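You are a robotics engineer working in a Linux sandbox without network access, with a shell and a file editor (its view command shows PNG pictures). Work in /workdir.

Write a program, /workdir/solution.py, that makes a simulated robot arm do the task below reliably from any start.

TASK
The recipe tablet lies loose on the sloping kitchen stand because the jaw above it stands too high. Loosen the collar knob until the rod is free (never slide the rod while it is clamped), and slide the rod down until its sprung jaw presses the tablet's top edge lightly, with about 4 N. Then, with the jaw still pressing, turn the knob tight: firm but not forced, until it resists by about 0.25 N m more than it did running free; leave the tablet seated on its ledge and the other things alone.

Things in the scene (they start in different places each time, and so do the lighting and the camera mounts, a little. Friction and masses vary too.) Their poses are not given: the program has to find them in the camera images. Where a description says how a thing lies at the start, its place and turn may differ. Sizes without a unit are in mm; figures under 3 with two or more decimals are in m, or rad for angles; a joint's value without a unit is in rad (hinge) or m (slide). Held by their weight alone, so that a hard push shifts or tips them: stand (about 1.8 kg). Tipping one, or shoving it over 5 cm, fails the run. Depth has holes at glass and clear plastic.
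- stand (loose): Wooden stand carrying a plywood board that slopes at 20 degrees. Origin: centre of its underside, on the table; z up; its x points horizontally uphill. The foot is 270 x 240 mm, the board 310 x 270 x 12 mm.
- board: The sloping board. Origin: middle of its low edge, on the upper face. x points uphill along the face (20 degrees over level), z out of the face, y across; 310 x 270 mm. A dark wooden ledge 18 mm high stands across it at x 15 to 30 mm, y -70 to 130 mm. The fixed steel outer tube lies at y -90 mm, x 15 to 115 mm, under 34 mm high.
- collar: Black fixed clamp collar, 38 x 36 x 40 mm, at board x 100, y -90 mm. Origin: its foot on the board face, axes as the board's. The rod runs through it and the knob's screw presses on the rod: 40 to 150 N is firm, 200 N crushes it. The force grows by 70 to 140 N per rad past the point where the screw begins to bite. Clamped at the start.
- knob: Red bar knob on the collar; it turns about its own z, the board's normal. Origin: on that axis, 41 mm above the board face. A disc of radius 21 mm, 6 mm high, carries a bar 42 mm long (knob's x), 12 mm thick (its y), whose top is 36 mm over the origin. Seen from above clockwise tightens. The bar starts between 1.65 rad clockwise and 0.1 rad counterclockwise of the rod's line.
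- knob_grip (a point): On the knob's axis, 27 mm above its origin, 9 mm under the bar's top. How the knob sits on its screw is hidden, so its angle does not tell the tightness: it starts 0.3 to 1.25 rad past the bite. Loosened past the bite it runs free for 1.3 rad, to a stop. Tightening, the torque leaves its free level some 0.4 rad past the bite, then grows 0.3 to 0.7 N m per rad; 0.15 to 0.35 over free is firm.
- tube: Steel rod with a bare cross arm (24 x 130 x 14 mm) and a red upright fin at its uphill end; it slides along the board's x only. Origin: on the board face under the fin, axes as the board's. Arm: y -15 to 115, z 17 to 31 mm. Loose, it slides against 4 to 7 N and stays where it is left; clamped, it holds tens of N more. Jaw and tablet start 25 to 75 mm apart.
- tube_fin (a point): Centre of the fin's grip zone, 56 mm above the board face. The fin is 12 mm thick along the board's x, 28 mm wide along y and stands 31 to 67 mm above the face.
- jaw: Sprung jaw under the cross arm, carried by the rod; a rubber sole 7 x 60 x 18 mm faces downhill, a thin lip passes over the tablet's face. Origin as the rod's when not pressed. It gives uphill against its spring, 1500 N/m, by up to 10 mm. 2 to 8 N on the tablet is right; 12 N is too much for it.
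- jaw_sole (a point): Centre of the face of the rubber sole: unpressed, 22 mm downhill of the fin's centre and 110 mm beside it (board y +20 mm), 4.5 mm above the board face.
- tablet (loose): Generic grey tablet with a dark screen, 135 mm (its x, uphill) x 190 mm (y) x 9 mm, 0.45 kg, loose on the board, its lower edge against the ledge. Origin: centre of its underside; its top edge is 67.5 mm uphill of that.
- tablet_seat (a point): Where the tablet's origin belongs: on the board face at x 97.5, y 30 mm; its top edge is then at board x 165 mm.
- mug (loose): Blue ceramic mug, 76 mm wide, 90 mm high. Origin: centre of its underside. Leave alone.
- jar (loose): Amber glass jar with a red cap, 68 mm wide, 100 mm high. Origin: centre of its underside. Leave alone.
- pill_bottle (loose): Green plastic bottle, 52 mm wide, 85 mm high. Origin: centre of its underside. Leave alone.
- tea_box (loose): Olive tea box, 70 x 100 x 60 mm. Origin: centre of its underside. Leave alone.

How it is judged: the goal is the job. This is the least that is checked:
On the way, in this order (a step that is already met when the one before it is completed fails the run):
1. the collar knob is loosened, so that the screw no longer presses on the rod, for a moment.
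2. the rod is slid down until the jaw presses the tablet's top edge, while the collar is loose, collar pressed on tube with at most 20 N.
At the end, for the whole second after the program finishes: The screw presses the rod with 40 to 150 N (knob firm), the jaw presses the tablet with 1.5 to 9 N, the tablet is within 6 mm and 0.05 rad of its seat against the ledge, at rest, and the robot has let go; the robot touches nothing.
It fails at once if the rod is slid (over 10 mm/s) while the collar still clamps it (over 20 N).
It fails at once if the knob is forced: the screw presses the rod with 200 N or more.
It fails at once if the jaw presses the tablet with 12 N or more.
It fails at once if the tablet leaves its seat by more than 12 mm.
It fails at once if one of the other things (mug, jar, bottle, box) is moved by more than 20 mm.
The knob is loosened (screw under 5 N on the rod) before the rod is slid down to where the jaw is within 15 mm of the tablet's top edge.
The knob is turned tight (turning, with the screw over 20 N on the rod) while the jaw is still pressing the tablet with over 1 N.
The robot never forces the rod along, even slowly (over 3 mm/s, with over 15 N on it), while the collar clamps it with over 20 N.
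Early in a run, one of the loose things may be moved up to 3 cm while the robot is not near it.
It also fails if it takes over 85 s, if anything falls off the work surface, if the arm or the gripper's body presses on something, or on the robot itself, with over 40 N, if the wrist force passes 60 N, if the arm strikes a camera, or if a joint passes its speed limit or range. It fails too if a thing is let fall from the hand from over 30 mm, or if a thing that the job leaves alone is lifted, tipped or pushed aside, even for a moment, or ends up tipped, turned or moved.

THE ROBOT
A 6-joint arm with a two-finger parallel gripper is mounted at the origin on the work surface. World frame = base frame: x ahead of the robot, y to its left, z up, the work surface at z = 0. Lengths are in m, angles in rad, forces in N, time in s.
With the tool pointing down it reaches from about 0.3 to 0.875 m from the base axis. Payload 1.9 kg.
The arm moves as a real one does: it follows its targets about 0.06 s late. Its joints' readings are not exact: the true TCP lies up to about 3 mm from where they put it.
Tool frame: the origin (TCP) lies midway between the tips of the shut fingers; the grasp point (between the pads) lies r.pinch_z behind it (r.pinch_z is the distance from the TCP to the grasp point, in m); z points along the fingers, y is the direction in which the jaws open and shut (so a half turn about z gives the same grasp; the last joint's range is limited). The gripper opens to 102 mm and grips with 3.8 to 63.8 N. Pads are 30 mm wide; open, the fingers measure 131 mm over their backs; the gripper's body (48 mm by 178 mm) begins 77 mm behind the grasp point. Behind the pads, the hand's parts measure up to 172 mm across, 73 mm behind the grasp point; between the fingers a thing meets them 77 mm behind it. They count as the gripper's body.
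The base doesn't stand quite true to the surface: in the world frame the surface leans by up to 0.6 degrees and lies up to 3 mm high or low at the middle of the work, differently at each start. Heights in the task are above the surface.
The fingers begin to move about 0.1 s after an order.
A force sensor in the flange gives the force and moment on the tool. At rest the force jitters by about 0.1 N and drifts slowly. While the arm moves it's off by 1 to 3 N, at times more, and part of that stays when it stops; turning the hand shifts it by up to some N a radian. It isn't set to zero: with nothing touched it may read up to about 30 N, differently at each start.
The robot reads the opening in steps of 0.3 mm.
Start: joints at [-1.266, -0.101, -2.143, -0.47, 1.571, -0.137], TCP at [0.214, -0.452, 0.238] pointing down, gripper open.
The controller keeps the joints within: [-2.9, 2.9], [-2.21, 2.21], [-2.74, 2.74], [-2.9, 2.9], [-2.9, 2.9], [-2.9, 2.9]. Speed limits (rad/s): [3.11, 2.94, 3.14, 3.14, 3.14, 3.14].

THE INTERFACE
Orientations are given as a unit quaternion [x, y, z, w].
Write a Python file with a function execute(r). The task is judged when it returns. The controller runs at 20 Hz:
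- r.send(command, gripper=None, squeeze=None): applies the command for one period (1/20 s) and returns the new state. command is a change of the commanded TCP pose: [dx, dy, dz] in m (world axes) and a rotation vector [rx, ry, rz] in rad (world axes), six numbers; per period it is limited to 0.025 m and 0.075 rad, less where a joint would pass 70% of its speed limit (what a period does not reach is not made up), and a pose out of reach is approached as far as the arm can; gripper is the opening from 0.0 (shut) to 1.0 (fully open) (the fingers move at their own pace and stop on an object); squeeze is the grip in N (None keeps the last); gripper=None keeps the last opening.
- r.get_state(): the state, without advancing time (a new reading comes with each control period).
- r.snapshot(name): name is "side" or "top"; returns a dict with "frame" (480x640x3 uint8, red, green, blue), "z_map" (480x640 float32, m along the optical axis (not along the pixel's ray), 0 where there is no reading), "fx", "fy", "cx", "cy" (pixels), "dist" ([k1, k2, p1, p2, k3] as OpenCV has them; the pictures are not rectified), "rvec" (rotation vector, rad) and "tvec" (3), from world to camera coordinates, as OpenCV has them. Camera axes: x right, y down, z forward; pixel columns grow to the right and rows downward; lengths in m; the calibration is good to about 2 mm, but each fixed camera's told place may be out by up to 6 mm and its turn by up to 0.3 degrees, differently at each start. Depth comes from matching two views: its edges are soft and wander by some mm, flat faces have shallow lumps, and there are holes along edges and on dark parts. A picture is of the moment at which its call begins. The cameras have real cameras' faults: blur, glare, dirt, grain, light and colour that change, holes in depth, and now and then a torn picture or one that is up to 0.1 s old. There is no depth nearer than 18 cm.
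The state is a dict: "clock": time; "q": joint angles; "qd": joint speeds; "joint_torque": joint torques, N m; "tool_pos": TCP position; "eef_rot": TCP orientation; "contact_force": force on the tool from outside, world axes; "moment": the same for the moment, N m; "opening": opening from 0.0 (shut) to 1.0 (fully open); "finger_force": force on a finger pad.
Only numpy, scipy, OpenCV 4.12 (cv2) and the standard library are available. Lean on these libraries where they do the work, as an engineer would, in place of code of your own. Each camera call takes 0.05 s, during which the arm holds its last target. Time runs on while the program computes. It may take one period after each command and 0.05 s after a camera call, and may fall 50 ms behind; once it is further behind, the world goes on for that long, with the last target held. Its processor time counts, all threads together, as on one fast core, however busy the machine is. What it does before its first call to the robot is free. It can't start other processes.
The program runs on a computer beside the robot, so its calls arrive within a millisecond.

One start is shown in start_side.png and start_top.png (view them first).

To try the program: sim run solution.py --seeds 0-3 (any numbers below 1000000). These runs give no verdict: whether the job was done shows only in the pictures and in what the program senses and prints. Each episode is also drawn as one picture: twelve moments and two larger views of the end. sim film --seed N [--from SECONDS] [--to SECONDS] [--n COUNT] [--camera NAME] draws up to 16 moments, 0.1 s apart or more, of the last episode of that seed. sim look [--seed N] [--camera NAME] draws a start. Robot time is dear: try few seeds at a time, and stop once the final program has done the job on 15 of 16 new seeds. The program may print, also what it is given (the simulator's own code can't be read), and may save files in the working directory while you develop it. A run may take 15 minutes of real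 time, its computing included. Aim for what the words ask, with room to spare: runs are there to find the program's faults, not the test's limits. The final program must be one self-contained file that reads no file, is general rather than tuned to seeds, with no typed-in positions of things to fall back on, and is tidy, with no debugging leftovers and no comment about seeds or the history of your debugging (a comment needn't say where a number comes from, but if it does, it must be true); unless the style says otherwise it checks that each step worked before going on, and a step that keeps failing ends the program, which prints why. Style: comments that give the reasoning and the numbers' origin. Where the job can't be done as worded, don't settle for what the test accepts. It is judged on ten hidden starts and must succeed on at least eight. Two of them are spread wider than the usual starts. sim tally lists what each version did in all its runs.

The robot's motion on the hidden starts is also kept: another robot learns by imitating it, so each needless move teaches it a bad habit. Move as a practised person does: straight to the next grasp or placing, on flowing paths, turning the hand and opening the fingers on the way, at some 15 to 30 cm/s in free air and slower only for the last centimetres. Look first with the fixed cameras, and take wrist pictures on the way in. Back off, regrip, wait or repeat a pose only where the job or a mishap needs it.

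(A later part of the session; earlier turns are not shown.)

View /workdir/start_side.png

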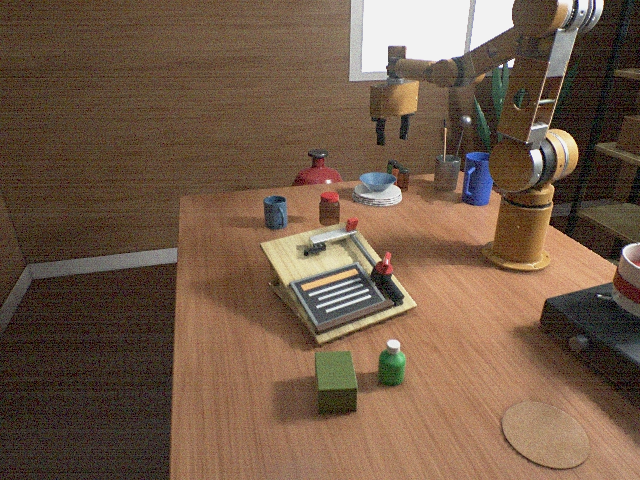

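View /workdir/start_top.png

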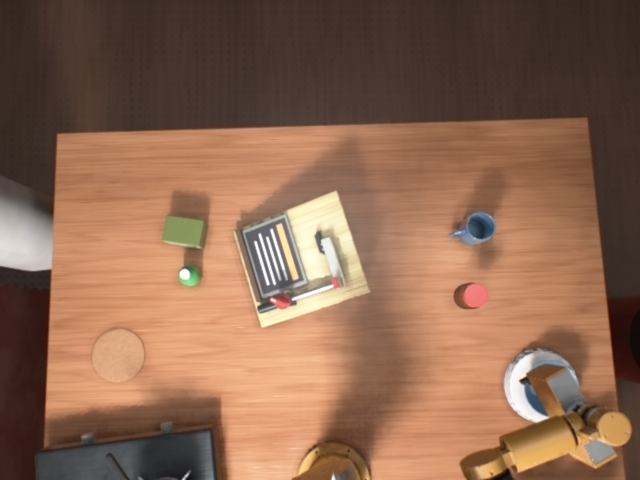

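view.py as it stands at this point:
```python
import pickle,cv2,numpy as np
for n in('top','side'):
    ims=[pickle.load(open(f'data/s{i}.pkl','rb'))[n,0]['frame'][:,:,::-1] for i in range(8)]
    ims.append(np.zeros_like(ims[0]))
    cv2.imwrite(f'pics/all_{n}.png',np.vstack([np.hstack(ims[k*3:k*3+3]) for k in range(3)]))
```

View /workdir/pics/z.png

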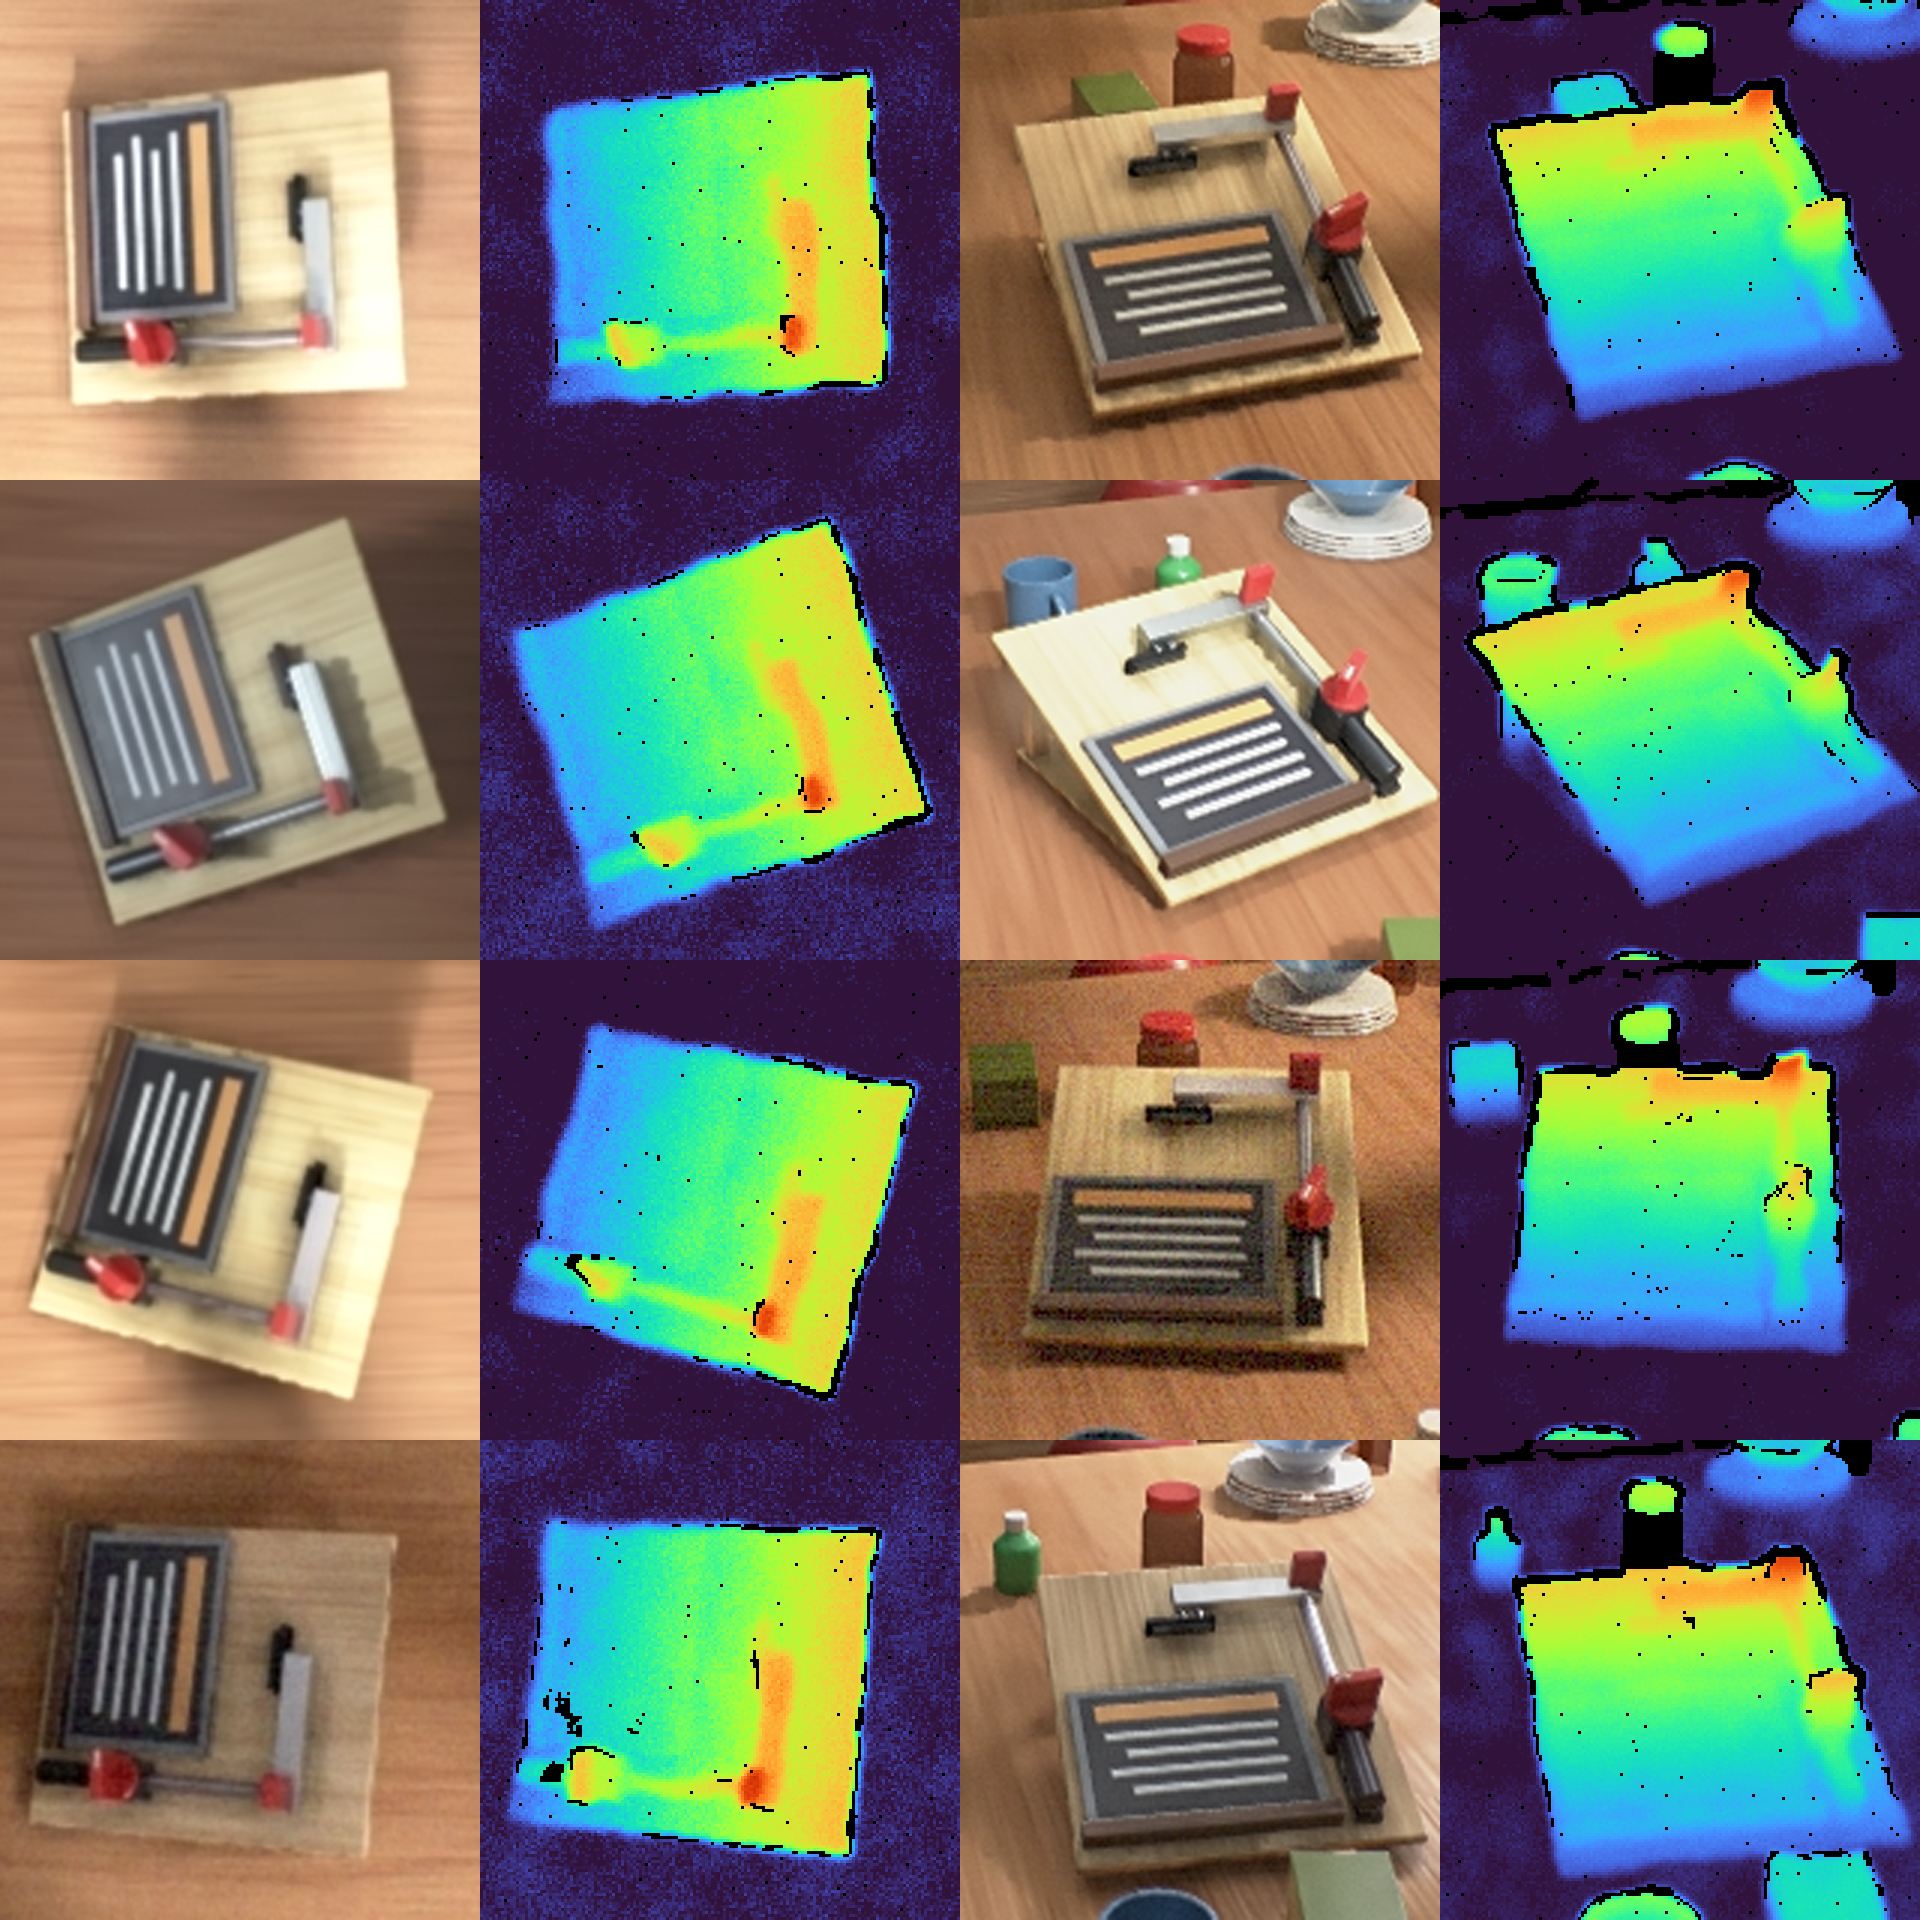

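```bash
cd /workdir; cat > vis.py <<'E'
import cv2
import numpy as np
from scipy.optimize import least_squares
from scipy.spatial.transform import Rotation
from scipy.special import expit

SLOPE = np.radians(20)
BOARD_LENGTH = 0.310
ROD_Y = -0.090
KNOB = np.array([0.100, ROD_Y, 0.041])
BAR_START = (-1.65, 0.1)
FIN_TOUCH_X = 0.165 + 0.022
FIN_START = (FIN_TOUCH_X + 0.025, FIN_TOUCH_X + 0.075)

class Failure(Exception):
    pass

def about_z(angle):
    c, s = np.cos(angle), np.sin(angle)
    return np.array([[c, -s, 0], [s, c, 0], [0, 0, 1]])

def box(x, y, z):
    return np.array([[a, b, c] for a in x for b in y for c in z])

DISC = np.array([[0.021 * np.cos(a), 0.021 * np.sin(a), z]
                 for a in np.arange(16) * np.pi / 8 for z in (0, 0.006)])
BAR = box((-0.021, 0.021), (-0.006, 0.006), (0.006, 0.036))
FIN = box((-0.006, 0.006), (ROD_Y - 0.014, ROD_Y + 0.014), (0.031, 0.067))
TILT = Rotation.from_euler("y", -SLOPE).as_matrix()

class Board:
    """The board's frame in the world, held by the knob's origin and the heading of uphill."""
    def __init__(self, knob, heading):
        self.knob = np.array(knob, float)
        self.heading = heading
        self.axes = about_z(heading) @ TILT
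        self.uphill, self.across, self.normal = self.axes.T
    def to_world(self, points):
        return (np.asarray(points) - KNOB) @ self.axes.T + self.knob
    def from_world(self, points):
        return (np.asarray(points) - self.knob) @ self.axes + KNOB

class View:
    """One colour and depth picture with its calibration."""
    def __init__(self, shot):
        self.frame, self.depth = shot["frame"], shot["z_map"]
        self.matrix = np.array([[shot["fx"], 0, shot["cx"]], [0, shot["fy"], shot["cy"]], [0, 0, 1]])
        self.dist, self.rvec, self.tvec = (np.asarray(shot[k], float) for k in ("dist", "rvec", "tvec"))
        self.rotation = cv2.Rodrigues(self.rvec)[0]
        self.centre = -self.tvec @ self.rotation

    def project(self, points):
        points = np.ascontiguousarray(points, float).reshape(-1, 3)
        return cv2.projectPoints(points, self.rvec, self.tvec, self.matrix, self.dist)[0][:, 0]

    def cloud(self, step=3):
        v, u = np.mgrid[0:self.depth.shape[0]:step, 0:self.depth.shape[1]:step]
        rays = cv2.undistortPoints(np.dstack([u, v]).reshape(-1, 1, 2).astype(float), self.matrix, self.dist)
        z = cv2.medianBlur(self.depth, 3)[v, u].astype(float)
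        z[z <= 0] = np.nan
        return (np.dstack([rays.reshape(*z.shape, 2) * z[..., None], z]) - self.tvec) @ self.rotation

    def redness(self, pixels):
        r, g, b = self.frame[pixels[:, 1], pixels[:, 0]].astype(float).T
        return (r - g - 1.0 * np.maximum(g - b, 0)) / (r + 20)

    def window(self, points, margin):
        uv = self.project(points)
        size = np.array(self.depth.shape[::-1])
        low = np.clip(uv.min(0) - margin, 0, size - 1).astype(int)
        high = np.clip(uv.max(0) + margin, 0, size - 1).astype(int)
        return np.mgrid[low[0]:high[0] + 1, low[1]:high[1] + 1].reshape(2, -1).T

    def silhouette(self, solids, pixels):
        inside = np.full(len(pixels), -np.inf)
        for solid in solids:
            uv = self.project(solid)
            hull = uv[cv2.convexHull(uv.astype(np.float32), returnPoints=False)[:, 0]]
            edge = np.roll(hull, -1, 0) - hull
            inward = edge[:, ::-1] * [-1, 1] / np.linalg.norm(edge, axis=1)[:, None]
            inside = np.maximum(inside, (inward @ pixels.T - (inward * hull).sum(1)[:, None]).min(0))
        return expit(inside / 0.55)

def find_board(view):
    cloud = view.cloud()
    normal = np.cross(np.roll(cloud, 2, 0) - np.roll(cloud, -2, 0), np.roll(cloud, 2, 1) - np.roll(cloud, -2, 1))
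    normal *= np.sign(normal[..., 2:]) / np.linalg.norm(normal, axis=2, keepdims=True)
    height, reach = cloud[..., 2], np.hypot(cloud[..., 0], cloud[..., 1])
    raised = (height > 0.014) & (height < 0.22) & (reach > 0.2) & (reach < 1.0)
    sloping = raised & (abs(np.arccos(normal[..., 2]) - SLOPE) < 0.17)
    count, labels, stats, _ = cv2.connectedComponentsWithStats(sloping.astype(np.uint8), connectivity=4)
    if count < 2 or stats[1:, cv2.CC_STAT_AREA].max() < 300:
        raise Failure("no sloping board in view")
    face = labels == 1 + stats[1:, cv2.CC_STAT_AREA].argmax()
    downhill = np.median(normal[face], axis=0)
    board = Board(cloud[face].mean(0), np.arctan2(-downhill[1], -downhill[0]))
    local = board.from_world(cloud) - KNOB
    near = raised & (abs(local[..., 2]) < 0.012) & (np.linalg.norm(local, axis=2) < 0.27)
    near = cv2.morphologyEx(near.astype(np.uint8), cv2.MORPH_OPEN, np.ones((2, 2), np.uint8), anchor=(0,0)) & near
    labels = cv2.connectedComponents(near.astype(np.uint8), connectivity=4)[1]
    outline = local[labels == np.bincount(labels[face & (near>0)]).argmax()]
    centre, size, angle = cv2.minAreaRect(outline[:, :2].astype(np.float32))
    skew = (np.radians(angle) + np.pi / 4) % (np.pi / 2) - np.pi / 4
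    middle = board.to_world(KNOB + [*centre, 0])
    board = Board(middle, board.heading + skew)
    print('   size',np.round(size,3),'skew',round(skew,3))
    return Board(middle + board.axes @ (KNOB - [BOARD_LENGTH / 2, 0, 0]), board.heading)

def settle_on_depth(view, board):
    x, y, z = board.from_world(view.cloud().reshape(-1, 3)).T
    screen = (x > 0.055) & (x < 0.145) & (y > -0.035) & (y < 0.105)
    bare = (x > 0.180) & (x < 0.290) & (y > 0.065) & (y < 0.120)
    error = np.r_[z[screen] - 0.009, z[bare]]
    error = error[abs(error) < 0.025]
    if len(error) < 50:
        raise Failure("too little depth on the board")
    return Board(board.knob + np.median(error) * board.normal, board.heading)

def knob_solids(board, bar):
    return [board.to_world(KNOB + DISC), board.to_world(KNOB + BAR @ about_z(bar).T)]

def fin_solids(board, fin):
    return [board.to_world(FIN + [fin, 0, 0])]

class Patch:
    def __init__(self, view, points, margin):
        self.view = view
        self.pixels = view.window(points, margin)
        red = view.redness(self.pixels)
        self.level = np.percentile(red, 94)
        self.red = np.clip((red / max(self.level, 0.1) - 0.15) / 0.7, 0, 1)
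    def misfit(self, solids):
        return self.view.silhouette(solids, self.pixels) - self.red

def centre_on_red(view, board):
    solids = knob_solids(board, np.mean(BAR_START))
    patch = Patch(view, np.vstack(solids), 10)
    seen = np.median(patch.pixels[patch.red > 0.6], axis=0)
    drawn = np.median(patch.pixels[view.silhouette(solids, patch.pixels) > 0.5], axis=0)
    uv = view.project(board.knob + 0.01 * np.array([np.zeros(3), board.uphill, board.across]))
    shift = 0.01 * np.linalg.solve((uv[1:] - uv[0]).T, seen - drawn)
    return Board(board.knob + board.axes[:, :2] @ shift, board.heading)

def survey(views):
    rough = find_board(views[0])
    boards = [centre_on_red(v, settle_on_depth(v, rough)) for v in views]
    boards = [centre_on_red(v, settle_on_depth(v, b)) for v, b in zip(views, boards)]
    places = np.arange(FIN_START[0] - 0.012, FIN_START[1] + 0.012, 0.003)
    score = 0
    for v, b in zip(views, boards):
        track = Patch(v, np.vstack(fin_solids(b, places[0]) + fin_solids(b, places[-1])), 2)
        red = v.redness(track.pixels)
        score = score + np.array([np.average(red, weights=v.silhouette(fin_solids(b, x), track.pixels)) for x in places])
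    fin = places[np.argmax(score)]
    knobs = [Patch(v, np.vstack(knob_solids(b, 0) + knob_solids(b, np.pi / 2)), 3) for v, b in zip(views, boards)]
    fins = [Patch(v, fin_solids(b, fin)[0], 4) for v, b in zip(views, boards)]

    def placed(p):
        return [Board(b.knob + b.axes[:, :2] @ p[3 + 2 * i:5 + 2 * i], p[0]) for i, b in enumerate(boards)]

    def misfit(p):
        return np.concatenate([np.r_[k.misfit(knob_solids(b, p[1])), f.misfit(fin_solids(b, p[2]))]
                               for k, f, b in zip(knobs, fins, placed(p))])
    fits = [least_squares(misfit, np.r_[rough.heading, bar, fin, np.zeros(2 * len(views))], x_scale=np.r_[0.01, 0.1, np.full(1 + 2 * len(views), 0.001)],
                          max_nfev=12, ftol=1e-3) for bar in (-1.4, -0.8, -0.2)]
    fit = min(fits, key=lambda f: f.cost)
    print('   ',[(round(f.x[1],2),round(f.cost,1)) for f in fits], 'dhead',round(fit.x[0]-rough.heading,3),[round(k.level,2) for k in knobs+fins])
    return placed(fit.x), fit.x[1], fit.x[2], knobs, fins
E
cat > tv.py <<'E'
import pickle,time,sys
from vis import *
np.set_printoptions(precision=4,suppress=True)
rows=[]
for i in range(8):
    d=pickle.load(open(f'data/s{i}.pkl','rb'))
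    for k in (0,1):
        vs=[View(d['top',k]),View(d['side',k])]
        t=time.process_time(); bs,bar,fin,kn,fi=survey(vs); t=time.process_time()-t
        print(i,'head %.3f bar %.3f fin %.4f'%(bs[0].heading,bar,fin),bs[0].knob,(bs[1].knob-bs[0].knob)*1000,'t %.2f'%t)
    row=[]
    for v,b,a,f in zip(vs,bs,kn,fi):
        for P,sol in((a,knob_solids(b,bar)),(f,fin_solids(b,fin))):
            c=P.pixels.mean(0).astype(int)-15
            im=cv2.resize(v.frame[c[1]:c[1]+30,c[0]:c[0]+30,::-1],None,fx=8,fy=8,interpolation=cv2.INTER_CUBIC)
            rd=np.zeros((480,640)); rd[P.pixels[:,1],P.pixels[:,0]]=P.red
            rd=cv2.cvtColor(cv2.resize((rd[c[1]:c[1]+30,c[0]:c[0]+30]*255).astype('u1'),None,fx=8,fy=8,interpolation=0),8)
            for s in sol:
                h=cv2.convexHull(((v.project(s)-c+.5)*8).astype(np.int32))
                for x in(im,rd):cv2.polylines(x,[h],True,(0,255,0))
            row+=[im,rd]
    rows.append(np.hstack(row))
cv2.imwrite('pics/fit.png',np.vstack(rows))
print(vs[0].centre,vs[1].centre)
E
OMP_NUM_THREADS=1 python3 tv.py
```

View /workdir/pics/fit.png

```text
   size [0.258 0.301] skew -0.009
    [(np.float64(-1.1), np.float64(30.1)), (np.float64(-1.08), np.float64(30.1)), (np.float64(-0.56), np.float64(43.2))] dhead -0.003 [np.float64(0.63), np.float64(0.55), np.float64(0.39), np.float64(0.41)]
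0 head -1.514 bar -1.098 fin 0.2493 [0.4981 0.0778 0.0952] [ 1.1998  8.1992 -1.7845] t 0.13
   size [0.264 0.302] skew -0.002
    [(np.float64(-1.1), np.float64(30.5)), (np.float64(-1.08), np.float64(30.5)), (np.float64(-0.54), np.float64(43.4))] dhead -0.004 [np.float64(0.63), np.float64(0.56), np.float64(0.38), np.float64(0.42)]
0 head -1.515 bar -1.095 fin 0.2495 [0.4983 0.0779 0.0936] [ 0.9861  8.1296 -0.3519] t 0.12
   size [0.255 0.303] skew -0.028
    [(np.float64(-0.9), np.float64(21.2)), (np.float64(-0.9), np.float64(21.2)), (np.float64(-0.9), np.float64(21.2))] dhead 0.008 [np.float64(0.42), np.float64(0.56), np.float64(0.32), np.float64(0.52)]
1 head -1.258 bar -0.898 fin 0.2397 [0.4579 0.0393 0.0964] [ 3.3223 -8.3061 -2.4446] t 0.11
   size [0.304 0.258] skew 0.003
    [(np.float64(-0.89), np.float64(21.0)), (np.float64(-0.89), np.float64(21.0)), (np.float64(-0.89), np.float64(21.0))] dhead -0.003 [np.float64(0.42), np.float64(0.56), np.float64(0.31), np.float64(0.51)]
1 head -1.258 bar -0.894 fin 0.2398 [0.4579 0.0393 0.0959] [ 3.0368 -9.0886 -2.5149] t 0.11
   size [0.3  0.26] skew 0.016
    [(np.float64(-0.39), np.float64(24.4)), (np.float64(-0.37), np.float64(24.4)), (np.float64(-0.37), np.float64(24.4))] dhead -0.01 [np.float64(0.55), np.float64(0.58), np.float64(0.36), np.float64(0.44)]
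2 head -1.858 bar -0.371 fin 0.2250 [0.5516 0.0457 0.0984] [ 0.0729  3.8562 -8.5892] t 0.13
   size [0.297 0.229] skew 0.041
    [(np.float64(-0.41), np.float64(24.8)), (np.float64(-0.39), np.float64(24.7)), (np.float64(-0.38), np.float64(24.7))] dhead 0.001 [np.float64(0.53), np.float64(0.58), np.float64(0.41), np.float64(0.44)]
2 head -1.858 bar -0.377 fin 0.2255 [0.5516 0.0458 0.0985] [ 0.1915  4.1949 -8.567 ] t 0.12
   size [0.3   0.256] skew 0.024
    [(np.float64(-1.61), np.float64(65.0)), (np.float64(-0.0), np.float64(23.1)), (np.float64(-0.0), np.float64(23.1))] dhead 0.052 [np.float64(0.43), np.float64(0.52), np.float64(0.33), np.float64(0.47)]
3 head -1.904 bar -0.000 fin 0.2383 [0.4905 0.0507 0.1002] [ 2.9619  4.4127 -5.9363] t 0.10
   size [0.304 0.26 ] skew 0.098
    [(np.float64(-1.62), np.float64(64.7)), (np.float64(-0.0), np.float64(23.1)), (np.float64(0.0), np.float64(23.1))] dhead -0.0 [np.float64(0.43), np.float64(0.52), np.float64(0.34), np.float64(0.48)]
3 head -1.904 bar -0.000 fin 0.2386 [0.4907 0.0509 0.0977] [ 1.4258  0.5504 -5.5678] t 0.10
   size [0.261 0.296] skew -0.004
    [(np.float64(-0.3), np.float64(24.5)), (np.float64(-0.26), np.float64(24.2)), (np.float64(-0.26), np.float64(24.2))] dhead 0.014 [np.float64(0.58), np.float64(0.58), np.float64(0.44), np.float64(0.53)]
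4 head -1.858 bar -0.256 fin 0.2554 [0.4694 0.1007 0.0913] [ 2.7543 -4.0108  1.8703] t 0.12
Traceback (most recent call last):
  File "/workdir/tv.py", line 9, in <module>
    t=time.process_time(); bs,bar,fin,kn,fi=survey(vs); t=time.process_time()-t
                                            ~~~~~~^^^^
  File "/workdir/vis.py", line 145, in survey
    rough = find_board(views[0])
  File "/workdir/vis.py", line 93, in find_board
    raise Failure("no sloping board in view")
vis.Failure: no sloping board in view
```

```text
The path /workdir/pics/fit.png does not exist. Please provide a valid path.
```

```bash
cd /workdir; python3 - <<'E'
s=open('vis.py').read()
a=s.index('def find_board'); b=s.index('def settle_on_depth')
s=s[:a]+'''def find_board(view):
    cloud = view.cloud()
    height, reach = cloud[..., 2], np.hypot(cloud[..., 0], cloud[..., 1])
    raised = (height > 0.016) & (height < 0.22) & (reach > 0.2) & (reach < 1.0)
    votes = []
    for heading in np.arange(-np.pi, np.pi, 0.04):
        counts, edges = np.histogram(cloud[raised] @ (about_z(heading) @ TILT)[:, 2], 400, (-0.6, 0.6))
        counts = np.convolve(counts, [1, 2, 2, 2, 1], "same")
        votes.append((counts.max(), heading, edges[counts.argmax()] + 0.0015))
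    _, heading, offset = max(votes)
    axes = about_z(heading) @ TILT
    local = cloud @ axes
    on_plane = raised & (abs(local[..., 2] - offset) < 0.013)
    count, labels, stats, _ = cv2.connectedComponentsWithStats(on_plane.astype(np.uint8), connectivity=4)
    if count < 2:
        raise Failure("no sloping board in view")
    face = local[labels == 1 + stats[1:, cv2.CC_STAT_AREA].argmax()]
    centre, size, angle = cv2.minAreaRect(face[:, :2].astype(np.float32))
    if min(size) < 0.22 or max(size) > 0.36:
        raise Failure("no sloping board in view")
    skew = (np.radians(angle) + np.pi / 4) % (np.pi / 2) - np.pi / 4
    board = Board(axes @ [*centre, offset], heading + skew)
    print('   size',np.round(size,3),'skew',round(skew,3))
    return Board(board.knob + board.axes @ (KNOB - [BOARD_LENGTH / 2, 0, 0]), board.heading)

'''+s[b:]
s=s.replace("(round(f.x[1],2),round(f.cost,1))","'%.2f %.1f'%(f.x[1],f.cost)").replace("[round(k.level,2) for k in knobs+fins]","np.round([k.level for k in knobs+fins],2)")
open('vis.py','w').write(s)
E
OMP_NUM_THREADS=1 python3 tv.py
```

View /workdir/pics/fit.png

```text
   size [0.267 0.309] skew -0.125
    ['-1.10 30.3', '-1.08 30.3', '-0.66 40.3'] dhead -0.006 [0.63 0.55 0.39 0.42]
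0 head -1.513 bar -1.081 fin 0.2493 [0.4981 0.0779 0.0949] [ 0.9862  7.8087 -1.7105] t 0.15
   size [0.271 0.308] skew -0.068
    ['-1.10 30.4', '-1.08 30.4', '-0.58 42.3'] dhead -0.025 [0.63 0.56 0.38 0.42]
0 head -1.515 bar -1.096 fin 0.2496 [0.4983 0.078  0.0927] [ 0.5072  6.9291 -0.0163] t 0.14
   size [0.272 0.315] skew -0.004
    ['-0.90 20.9', '-0.90 20.9', '-0.90 20.9'] dhead -0.032 [0.42 0.56 0.31 0.52]
1 head -1.258 bar -0.900 fin 0.2400 [0.458  0.0394 0.0942] [  2.1766 -11.0405  -1.7431] t 0.13
   size [0.268 0.313] skew -0.035
    ['-0.89 21.1', '-0.89 21.1', '-0.89 21.1'] dhead -0.001 [0.42 0.55 0.32 0.51]
1 head -1.258 bar -0.893 fin 0.2398 [0.4579 0.0393 0.096 ] [ 3.091  -8.9291 -2.5014] t 0.13
   size [0.269 0.321] skew -0.108
    ['-0.39 24.5', '-0.37 24.4', '-0.37 24.4'] dhead -0.008 [0.55 0.58 0.36 0.44]
2 head -1.858 bar -0.369 fin 0.2250 [0.5515 0.0457 0.0986] [ 0.1322  4.0194 -8.632 ] t 0.16
   size [0.272 0.32 ] skew -0.001
    ['-0.41 24.8', '-0.39 24.7', '-0.38 24.7'] dhead 0.004 [0.53 0.58 0.41 0.44]
2 head -1.858 bar -0.378 fin 0.2255 [0.5516 0.0458 0.0987] [ 0.29    4.3602 -8.6127] t 0.15
   size [0.267 0.307] skew -0.047
    ['-1.65 64.7', '0.00 23.0', '-0.00 23.0'] dhead 0.004 [0.44 0.52 0.34 0.47]
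3 head -1.904 bar -0.001 fin 0.2386 [0.4907 0.0508 0.0979] [ 1.8845  1.7734 -5.0704] t 0.12
   size [0.271 0.314] skew -0.053
    ['-1.66 64.8', '-0.00 23.1', '0.00 23.1'] dhead 0.011 [0.43 0.52 0.34 0.47]
3 head -1.904 bar 0.000 fin 0.2385 [0.4906 0.0508 0.0983] [ 1.7126  1.1543 -5.836 ] t 0.13
   size [0.267 0.305] skew -0.001
    ['-0.29 24.3', '-0.27 24.2', '-0.25 24.2'] dhead 0.005 [0.58 0.58 0.44 0.53]
4 head -1.858 bar -0.254 fin 0.2555 [0.4694 0.1008 0.0906] [ 2.4818 -4.7059  2.164 ] t 0.14
   size [0.266 0.308] skew -0.009
    ['-0.32 27.9', '-0.25 27.1', '-0.24 27.1'] dhead 0.01 [0.58 0.57 0.44 0.51]
4 head -1.860 bar -0.241 fin 0.2558 [0.4696 0.1009 0.0914] [ 2.5765 -4.4383  1.636 ] t 0.14
   size [0.312 0.269] skew 0.03
    ['-1.34 33.5', '-1.32 33.5', '-0.05 54.5'] dhead -0.026 [0.67 0.52 0.52 0.44]
5 head -1.658 bar -1.319 fin 0.2473 [0.4399 0.1445 0.0962] [-1.1612  7.7594  0.8221] t 0.13
   size [0.312 0.273] skew 0.022
    ['-1.32 30.8', '-1.31 30.8', '-0.17 52.0'] dhead -0.019 [0.65 0.53 0.52 0.44]
5 head -1.659 bar -1.319 fin 0.2475 [0.4399 0.1449 0.0958] [-1.1746  7.6287  1.4162] t 0.13
   size [0.267 0.308] skew -0.077
    ['-0.25 43.1', '-0.26 43.1', '-0.25 43.1'] dhead -0.016 [0.4  0.54 0.29 0.49]
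6 head -1.715 bar -0.261 fin 0.2140 [0.5342 0.1706 0.0882] [4.3952 1.3163 5.9589] t 0.14
   size [0.313 0.272] skew 0.019
    ['-0.25 44.7', '-0.26 44.7', '-0.25 44.7'] dhead -0.032 [0.4  0.56 0.29 0.49]
6 head -1.714 bar -0.256 fin 0.2138 [0.5342 0.1706 0.0872] [3.8442 0.2318 6.5764] t 0.14
   size [0.266 0.311] skew -0.145
    ['-0.78 31.2', '-0.78 31.2', '-0.74 31.1'] dhead 0.007 [0.61 0.55 0.37 0.45]
7 head -1.759 bar -0.742 fin 0.2527 [0.524  0.0787 0.0969] [ 2.5272  4.3543 -1.1754] t 0.14
   size [0.271 0.306] skew -0.145
    ['-0.79 30.4', '-0.78 30.4', '-0.74 30.4'] dhead 0.008 [0.62 0.55 0.38 0.45]
7 head -1.758 bar -0.738 fin 0.2526 [0.5239 0.0787 0.0967] [ 2.6556  4.5144 -0.9467] t 0.14
[ 0.3706 -0.0032  1.4618] [0.8231 0.9941 0.6522]
```

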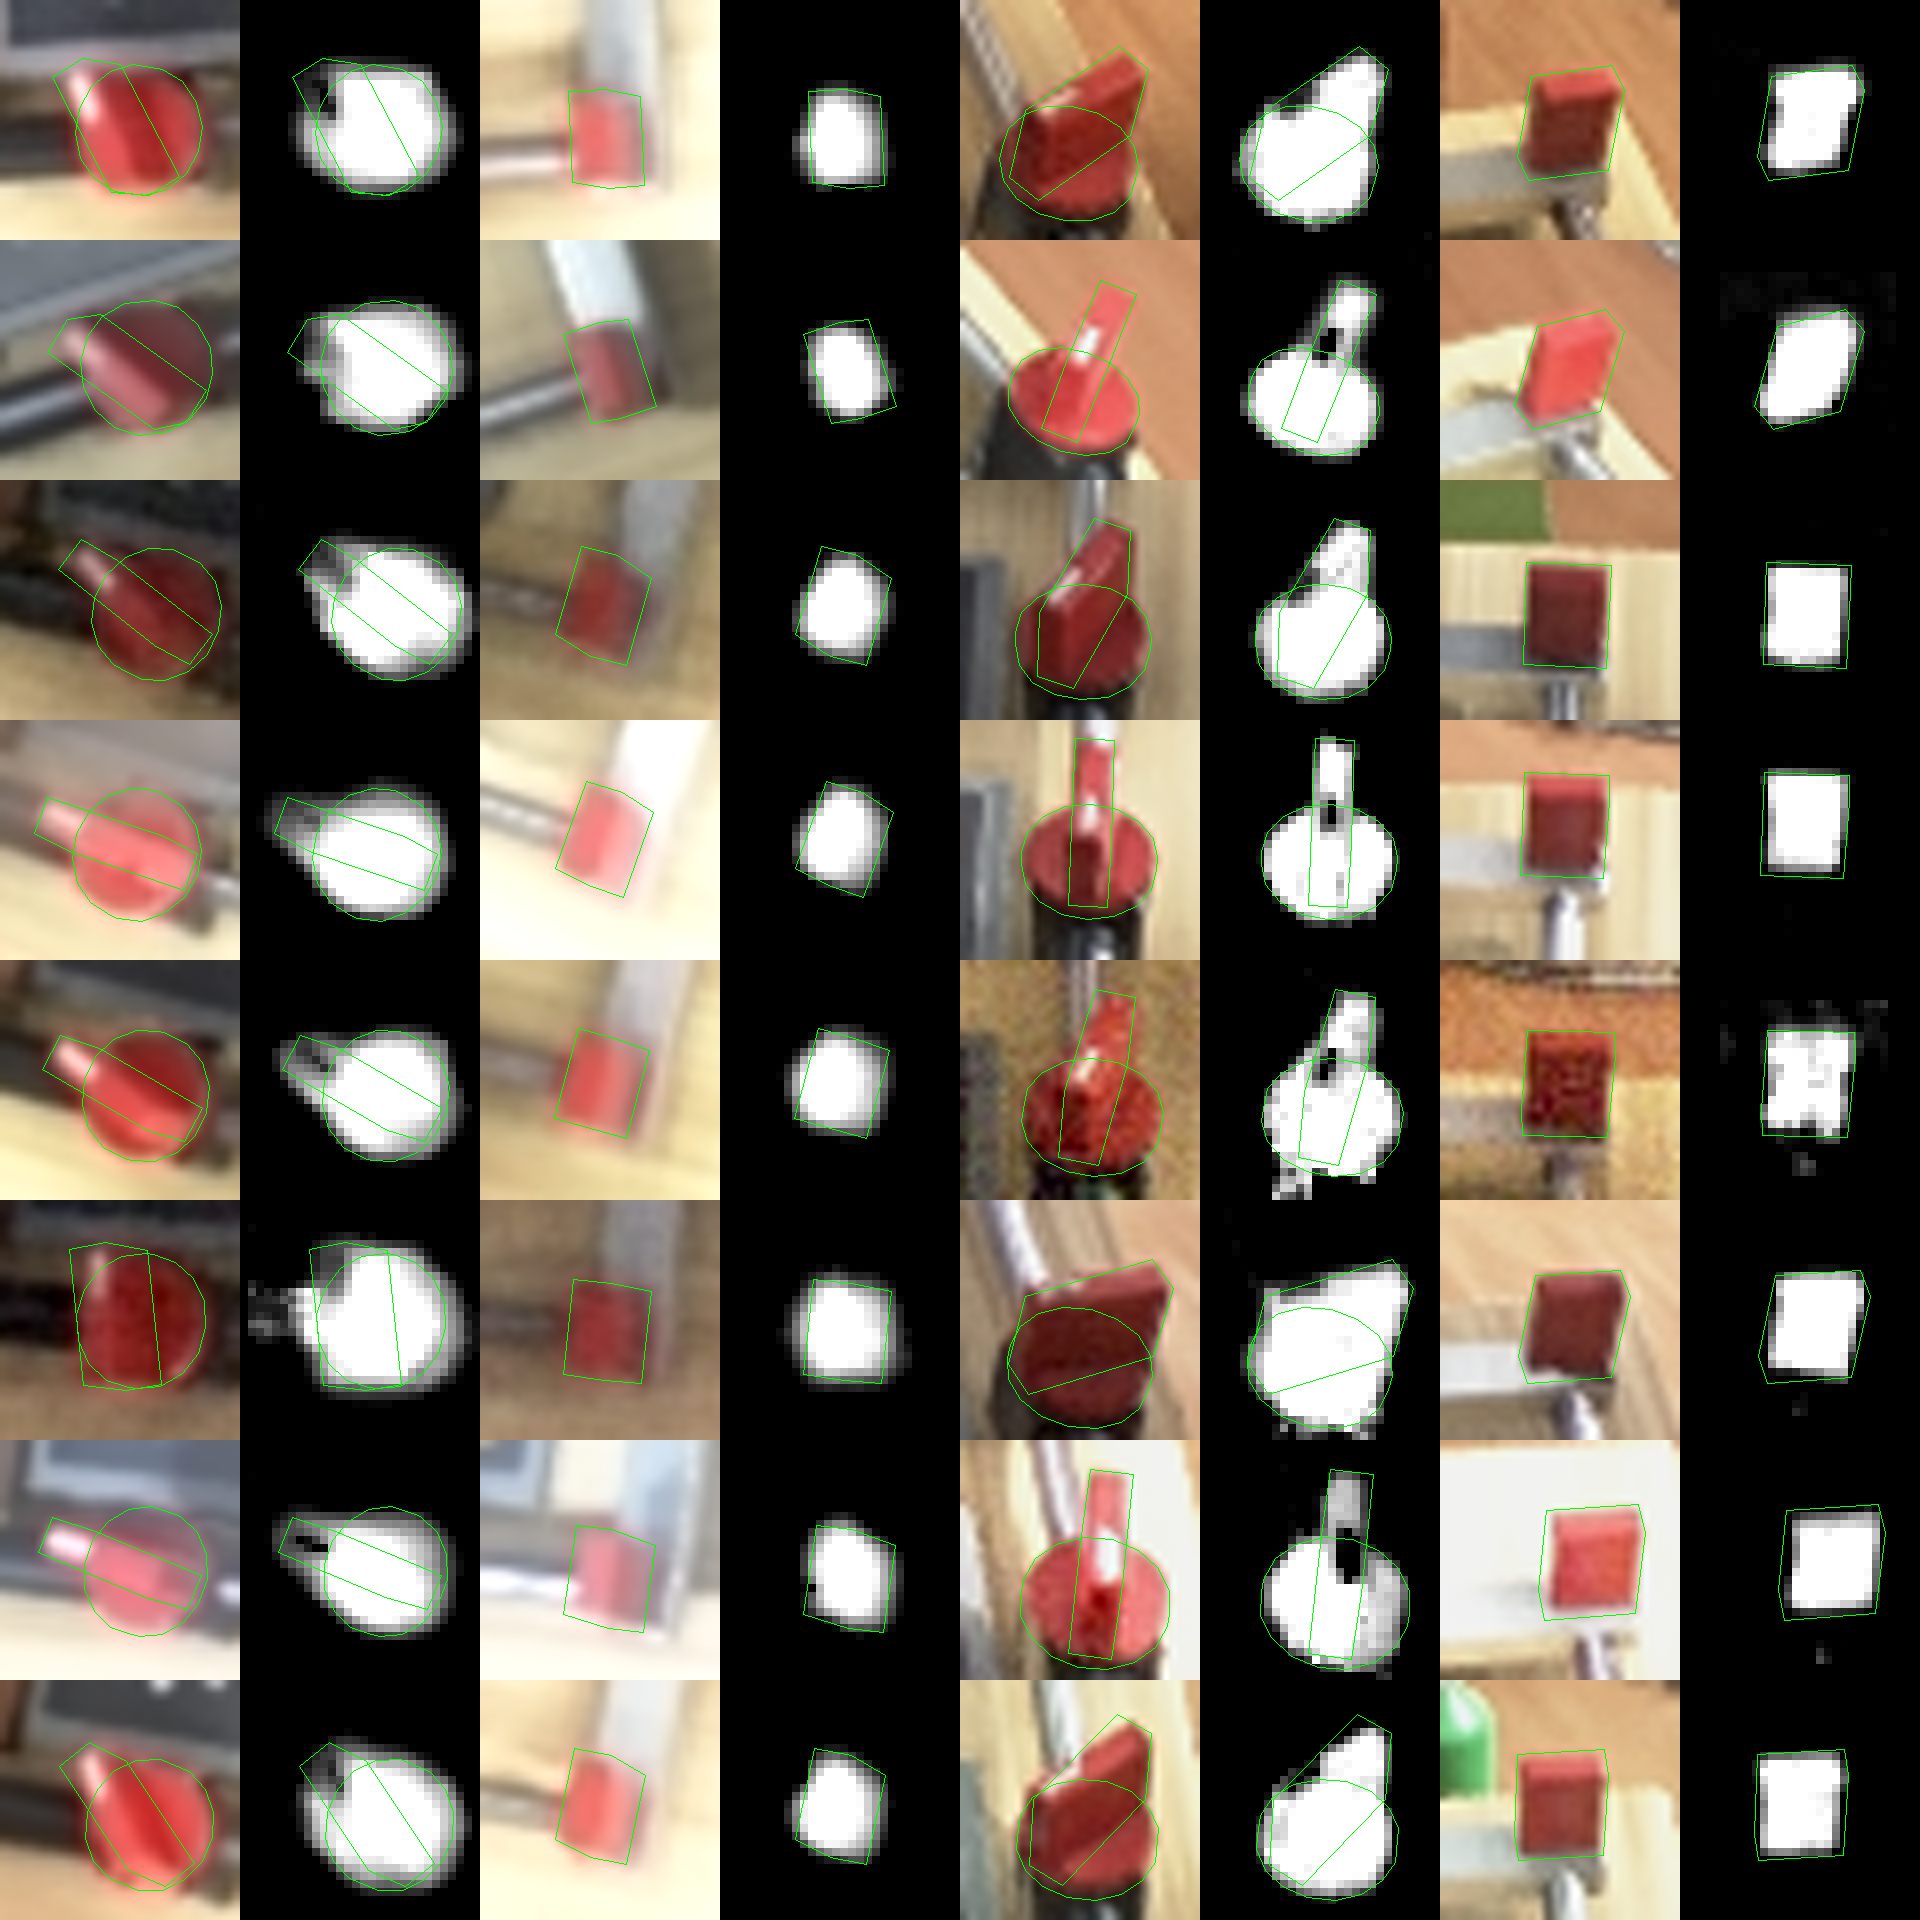

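```bash
cd /workdir; python3 - <<'E'
s=open('vis.py').read()
s=s.replace("FIN = box","MARK = box((-0.020, -0.005), (-0.0025, 0.0025), (0.036,))\nFIN = box")
s=s.replace("k.misfit(knob_solids(b, p[1]))","k.misfit(knob_solids(b, p[1]))-k.view.silhouette([b.to_world(KNOB + MARK @ about_z(p[1]).T)],k.pixels)")
open('vis.py','w').write(s)
E
OMP_NUM_THREADS=1 python3 tv.py | grep -v size
cat > exp_tail.py <<'E'

import pickle
DOWN=np.diag([1.,-1,-1])
class H:
    def __init__(s,r):
        s.r=r; s.st=r.get_state(); s.p=s.st['tool_pos'].copy(); s.R=Rotation.from_quat(s.st['eef_rot']); s.log=[]; s.tag=''
    def go(s,p=None,R=None,**k):
        p=s.p if p is None else p; R=s.R if R is None else R
        s.st=s.r.send(np.r_[p-s.p,(R*s.R.inv()).as_rotvec()],**k); s.p=p.copy(); s.R=R
        s.log.append(dict(s.st,cp=s.p,cR=s.R.as_quat(),tag=s.tag))
    def line(s,p,R,T,**k):
        p0,R0=s.p,s.R; w=(R*R0.inv()).as_rotvec(); n=int(T*20)
        for i in range(1,n+1):
            u=(1-np.cos(np.pi*i/n))/2; s.go(p0+u*(p-p0),Rotation.from_rotvec(u*w)*R0,**k)
    def wait(s,n,**k):
        for i in range(n): s.go(**k)
    def F(s,n=3): return np.mean([l['contact_force'] for l in s.log[-n:]],0)
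def execute(r):
    bs,bar,fin,_,_=survey([View(r.snapshot('top')),View(r.snapshot('side'))])
    b=Board((bs[0].knob+bs[1].knob)/2,bs[0].heading)
    h=H(r)
    ori=lambda a:Rotation.from_matrix(b.axes@about_z(a)@DOWN)
    half=np.pi if bar<-0.5 else 0
    a=bar+half
    g=b.to_world(KNOB+[0,0,0.027-r.pinch_z])
    try:
        h.tag='app'; 
        h.line(g+0.12*b.normal,ori(a*.5),2.5,gripper=0.45); h.line(g+0.04*b.normal,ori(a),1.5); h.wait(6)
        h.tag='air'; h.line(h.p,ori(a+1.42),2.5); h.wait(6); h.line(h.p,ori(a),2.5); h.wait(6)
        h.tag='down'; h.line(g,ori(a),0.8); h.wait(6); F0=h.F()
        def soft(R=None,**k):
            f=h.F(1)-F0; f-=b.normal*(f@b.normal); h.go(h.p+np.clip(f*4e-5,-5e-4,5e-4),R,**k)
        h.tag='close'; h.wait(16,gripper=0,squeeze=4)
        h.tag='centre'
        for i in range(30): soft(squeeze=min(4+i*2,45))
        h.tag='loosen'
        for i in range(1,61): soft(ori(a+1.42*(1-np.cos(np.pi*i/60))/2))
        for i in range(6): soft()
        h.tag='open'; h.wait(12,gripper=0.4)
        c=h.p.copy(); print('shift',b.from_world(c)-b.from_world(g))
        h.tag='tofin'; h.line(c+0.04*b.normal,h.R,0.6)
        af=np.pi/2+np.pi*round((a+1.42-np.pi/2)/np.pi)
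        f=c+b.axes@[fin-.1,0,0.056-0.068]
        h.line(f+0.05*b.normal,ori(af),2); h.line(f,h.R,0.8); h.wait(6); F0=h.F(); M0=h.st['moment']
        h.tag='closefin'; h.wait(16,gripper=0,squeeze=20)
        h.tag='slide'
        n=int((fin-FIN_TOUCH_X-0.010)/0.001)
        for i in range(n): h.go(h.p-0.001*b.uphill)
        h.tag='creep'
        for i in range(100):
            h.go(h.p-0.0002*b.uphill)
            if i==15: base=h.F(8)@b.uphill
            if i>15 and h.F(1)@b.uphill>base+4: break
        h.tag='hold'; h.wait(12)
        h.tag='open2'; h.wait(12,gripper=0.4)
        h.tag='back'; h.line(h.p+0.05*b.normal,h.R,0.7); a+=1.42; h.line(c+0.04*b.normal,ori(a),2); h.line(c,h.R,0.8); h.wait(6); F0=h.F()
        h.tag='close2'
        for i in range(20): soft(gripper=0,squeeze=min(4+max(i-8,0)*5,45))
        h.tag='tight'; T=[]
        for i in range(1,130):
            soft(ori(a-0.02*i)); T.append(h.st['moment']@b.normal)
            if i>25 and T[-1]>np.median(T[8:25])+0.25: break
        h.tag='hold2'; h.wait(8); h.tag='open3'; h.wait(12,gripper=0.4); h.line(h.p+0.08*b.normal,h.R,1)
    finally:
        pickle.dump(dict(log=h.log,knob=b.knob,heading=b.heading,bar=bar,fin=fin),open('/workdir/data/exp_%d.pkl'%round(-b.heading*100),'wb'))
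E
cat vis.py exp_tail.py > exp.py; sim run exp.py --seeds 0-1; ls data pics
```

```text
    ['-1.17 21.7', '-1.17 21.7', '-0.65 37.8'] dhead -0.011 [0.63 0.55 0.39 0.42]
0 head -1.518 bar -1.167 fin 0.2493 [0.4986 0.0783 0.0948] [ 0.9322  6.7929 -1.3428] t 0.18
    ['-1.16 22.0', '-1.15 22.1', '-0.66 37.1'] dhead -0.028 [0.63 0.56 0.38 0.42]
0 head -1.518 bar -1.165 fin 0.2496 [0.4988 0.0784 0.0925] [0.3423 5.8173 0.3821] t 0.17
    ['-0.96 14.4', '-0.96 14.4', '-0.91 14.7'] dhead -0.036 [0.42 0.56 0.31 0.52]
1 head -1.261 bar -0.957 fin 0.2401 [0.4582 0.0399 0.094 ] [  2.2091 -11.9891  -1.4142] t 0.19
    ['-0.96 14.6', '-0.95 14.6', '-0.92 14.7'] dhead -0.005 [0.42 0.55 0.32 0.51]
1 head -1.262 bar -0.956 fin 0.2399 [0.4582 0.0399 0.0958] [ 3.1429 -9.8899 -2.163 ] t 0.17
    ['-0.52 19.7', '-0.49 19.4', '-0.48 19.4'] dhead -0.013 [0.55 0.58 0.36 0.44]
2 head -1.863 bar -0.485 fin 0.2250 [0.5519 0.0458 0.0985] [ 0.4663  3.0727 -8.3343] t 0.19
    ['-0.51 20.1', '-0.51 20.1', '-0.50 20.1'] dhead -0.002 [0.53 0.58 0.41 0.44]
2 head -1.864 bar -0.506 fin 0.2255 [0.552  0.046  0.0986] [ 0.5307  3.3431 -8.2833] t 0.18
    ['-1.60 53.6', '-0.01 19.0', '0.00 18.9'] dhead 0.003 [0.44 0.52 0.34 0.47]
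3 head -1.906 bar 0.003 fin 0.2389 [0.4913 0.0512 0.0977] [ 1.3119  1.23   -4.8148] t 0.16
    ['-1.61 53.6', '-0.01 19.0', '-0.00 19.0'] dhead 0.01 [0.43 0.52 0.34 0.47]
3 head -1.905 bar -0.002 fin 0.2388 [0.4911 0.0512 0.0981] [ 1.1906  0.589  -5.5782] t 0.17
    ['-0.50 24.2', '-0.32 19.1', '-0.32 19.1'] dhead 0.001 [0.58 0.58 0.44 0.53]
4 head -1.862 bar -0.315 fin 0.2556 [0.4698 0.101  0.0905] [ 2.4669 -5.2816  2.3662] t 0.16
    ['-0.84 41.7', '-0.31 21.9', '-0.30 21.9'] dhead 0.007 [0.58 0.57 0.44 0.51]
4 head -1.864 bar -0.306 fin 0.2559 [0.47   0.1011 0.0913] [ 2.5054 -5.1297  1.8841] t 0.17
    ['-1.44 30.1', '-1.37 30.5', '-0.16 57.7'] dhead -0.029 [0.67 0.52 0.52 0.44]
5 head -1.661 bar -1.438 fin 0.2470 [0.4404 0.1445 0.0962] [-1.7332  6.8614  1.1611] t 0.16
    ['-1.43 28.2', '-1.36 28.5', '-0.18 55.7'] dhead -0.022 [0.65 0.53 0.52 0.44]
5 head -1.662 bar -1.427 fin 0.2472 [0.4403 0.145  0.0958] [-1.6611  6.6708  1.7763] t 0.16
    ['-0.73 60.0', '-0.21 34.0', '-0.21 34.0'] dhead -0.013 [0.4  0.54 0.29 0.49]
6 head -1.712 bar -0.213 fin 0.2142 [0.5343 0.171  0.0881] [3.535  0.6545 6.2378] t 0.18
    ['-0.86 66.1', '-0.22 35.1', '-0.21 35.1'] dhead -0.028 [0.4  0.56 0.29 0.49]
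6 head -1.711 bar -0.218 fin 0.2140 [0.5343 0.1709 0.0871] [ 3.0735 -0.3164  6.8061] t 0.17
    ['-0.88 25.4', '-0.85 25.4', '-0.83 25.5'] dhead 0.004 [0.61 0.55 0.37 0.45]
7 head -1.763 bar -0.854 fin 0.2526 [0.5243 0.0789 0.0968] [ 2.7504  3.1779 -0.7711] t 0.18
    ['-0.89 24.8', '-0.86 24.8', '-0.83 25.0'] dhead 0.005 [0.62 0.55 0.38 0.45]
7 head -1.762 bar -0.887 fin 0.2526 [0.5242 0.0789 0.0966] [ 2.8714  3.2412 -0.5074] t 0.18
[ 0.3706 -0.0032  1.4618] [0.8231 0.9941 0.6522]
seed 0: ran (40.55 s, 0.15 s of it while the program computed)
  peaks (forces smoothed over 0.04 s; joint_speed as a share of its limit): {'wrist_N': 12.59, 'joint_speed': 0.52}
  printed:
       size [0.267 0.312] skew -0.047
        ['-1.60 53.5', '-0.00 18.9', '-0.00 18.9'] dhead 0.003 [0.44 0.52 0.33 0.47]
    shift [-9.05739600e-04 -1.16588836e-03 -4.85722573e-17]
seed 1: ran (44.82 s, 0.17 s of it while the program computed)
  peaks (forces smoothed over 0.04 s; joint_speed as a share of its limit): {'wrist_N': 13.44, 'joint_speed': 0.38}
  printed:
       size [0.269 0.313] skew -0.024
        ['-0.96 14.5', '-0.96 14.5', '-0.92 14.7'] dhead -0.016 [0.43 0.56 0.31 0.52]
    shift [ 1.70532559e-03 -5.60746379e-04  4.16333634e-17]
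seed 0 drawn, picture: /workdir/pics/film_10_0.png
seed 1 drawn, picture: /workdir/pics/film_10_1.png
2 run
data:
exp_126.pkl
exp_191.pkl
s0.pkl
s1.pkl
s2.pkl
s3.pkl
s4.pkl
s5.pkl
s6.pkl
s7.pkl

pics:
all_side.png
all_top.png
film_10_0.png
film_10_1.png
fit.png
z.png
```

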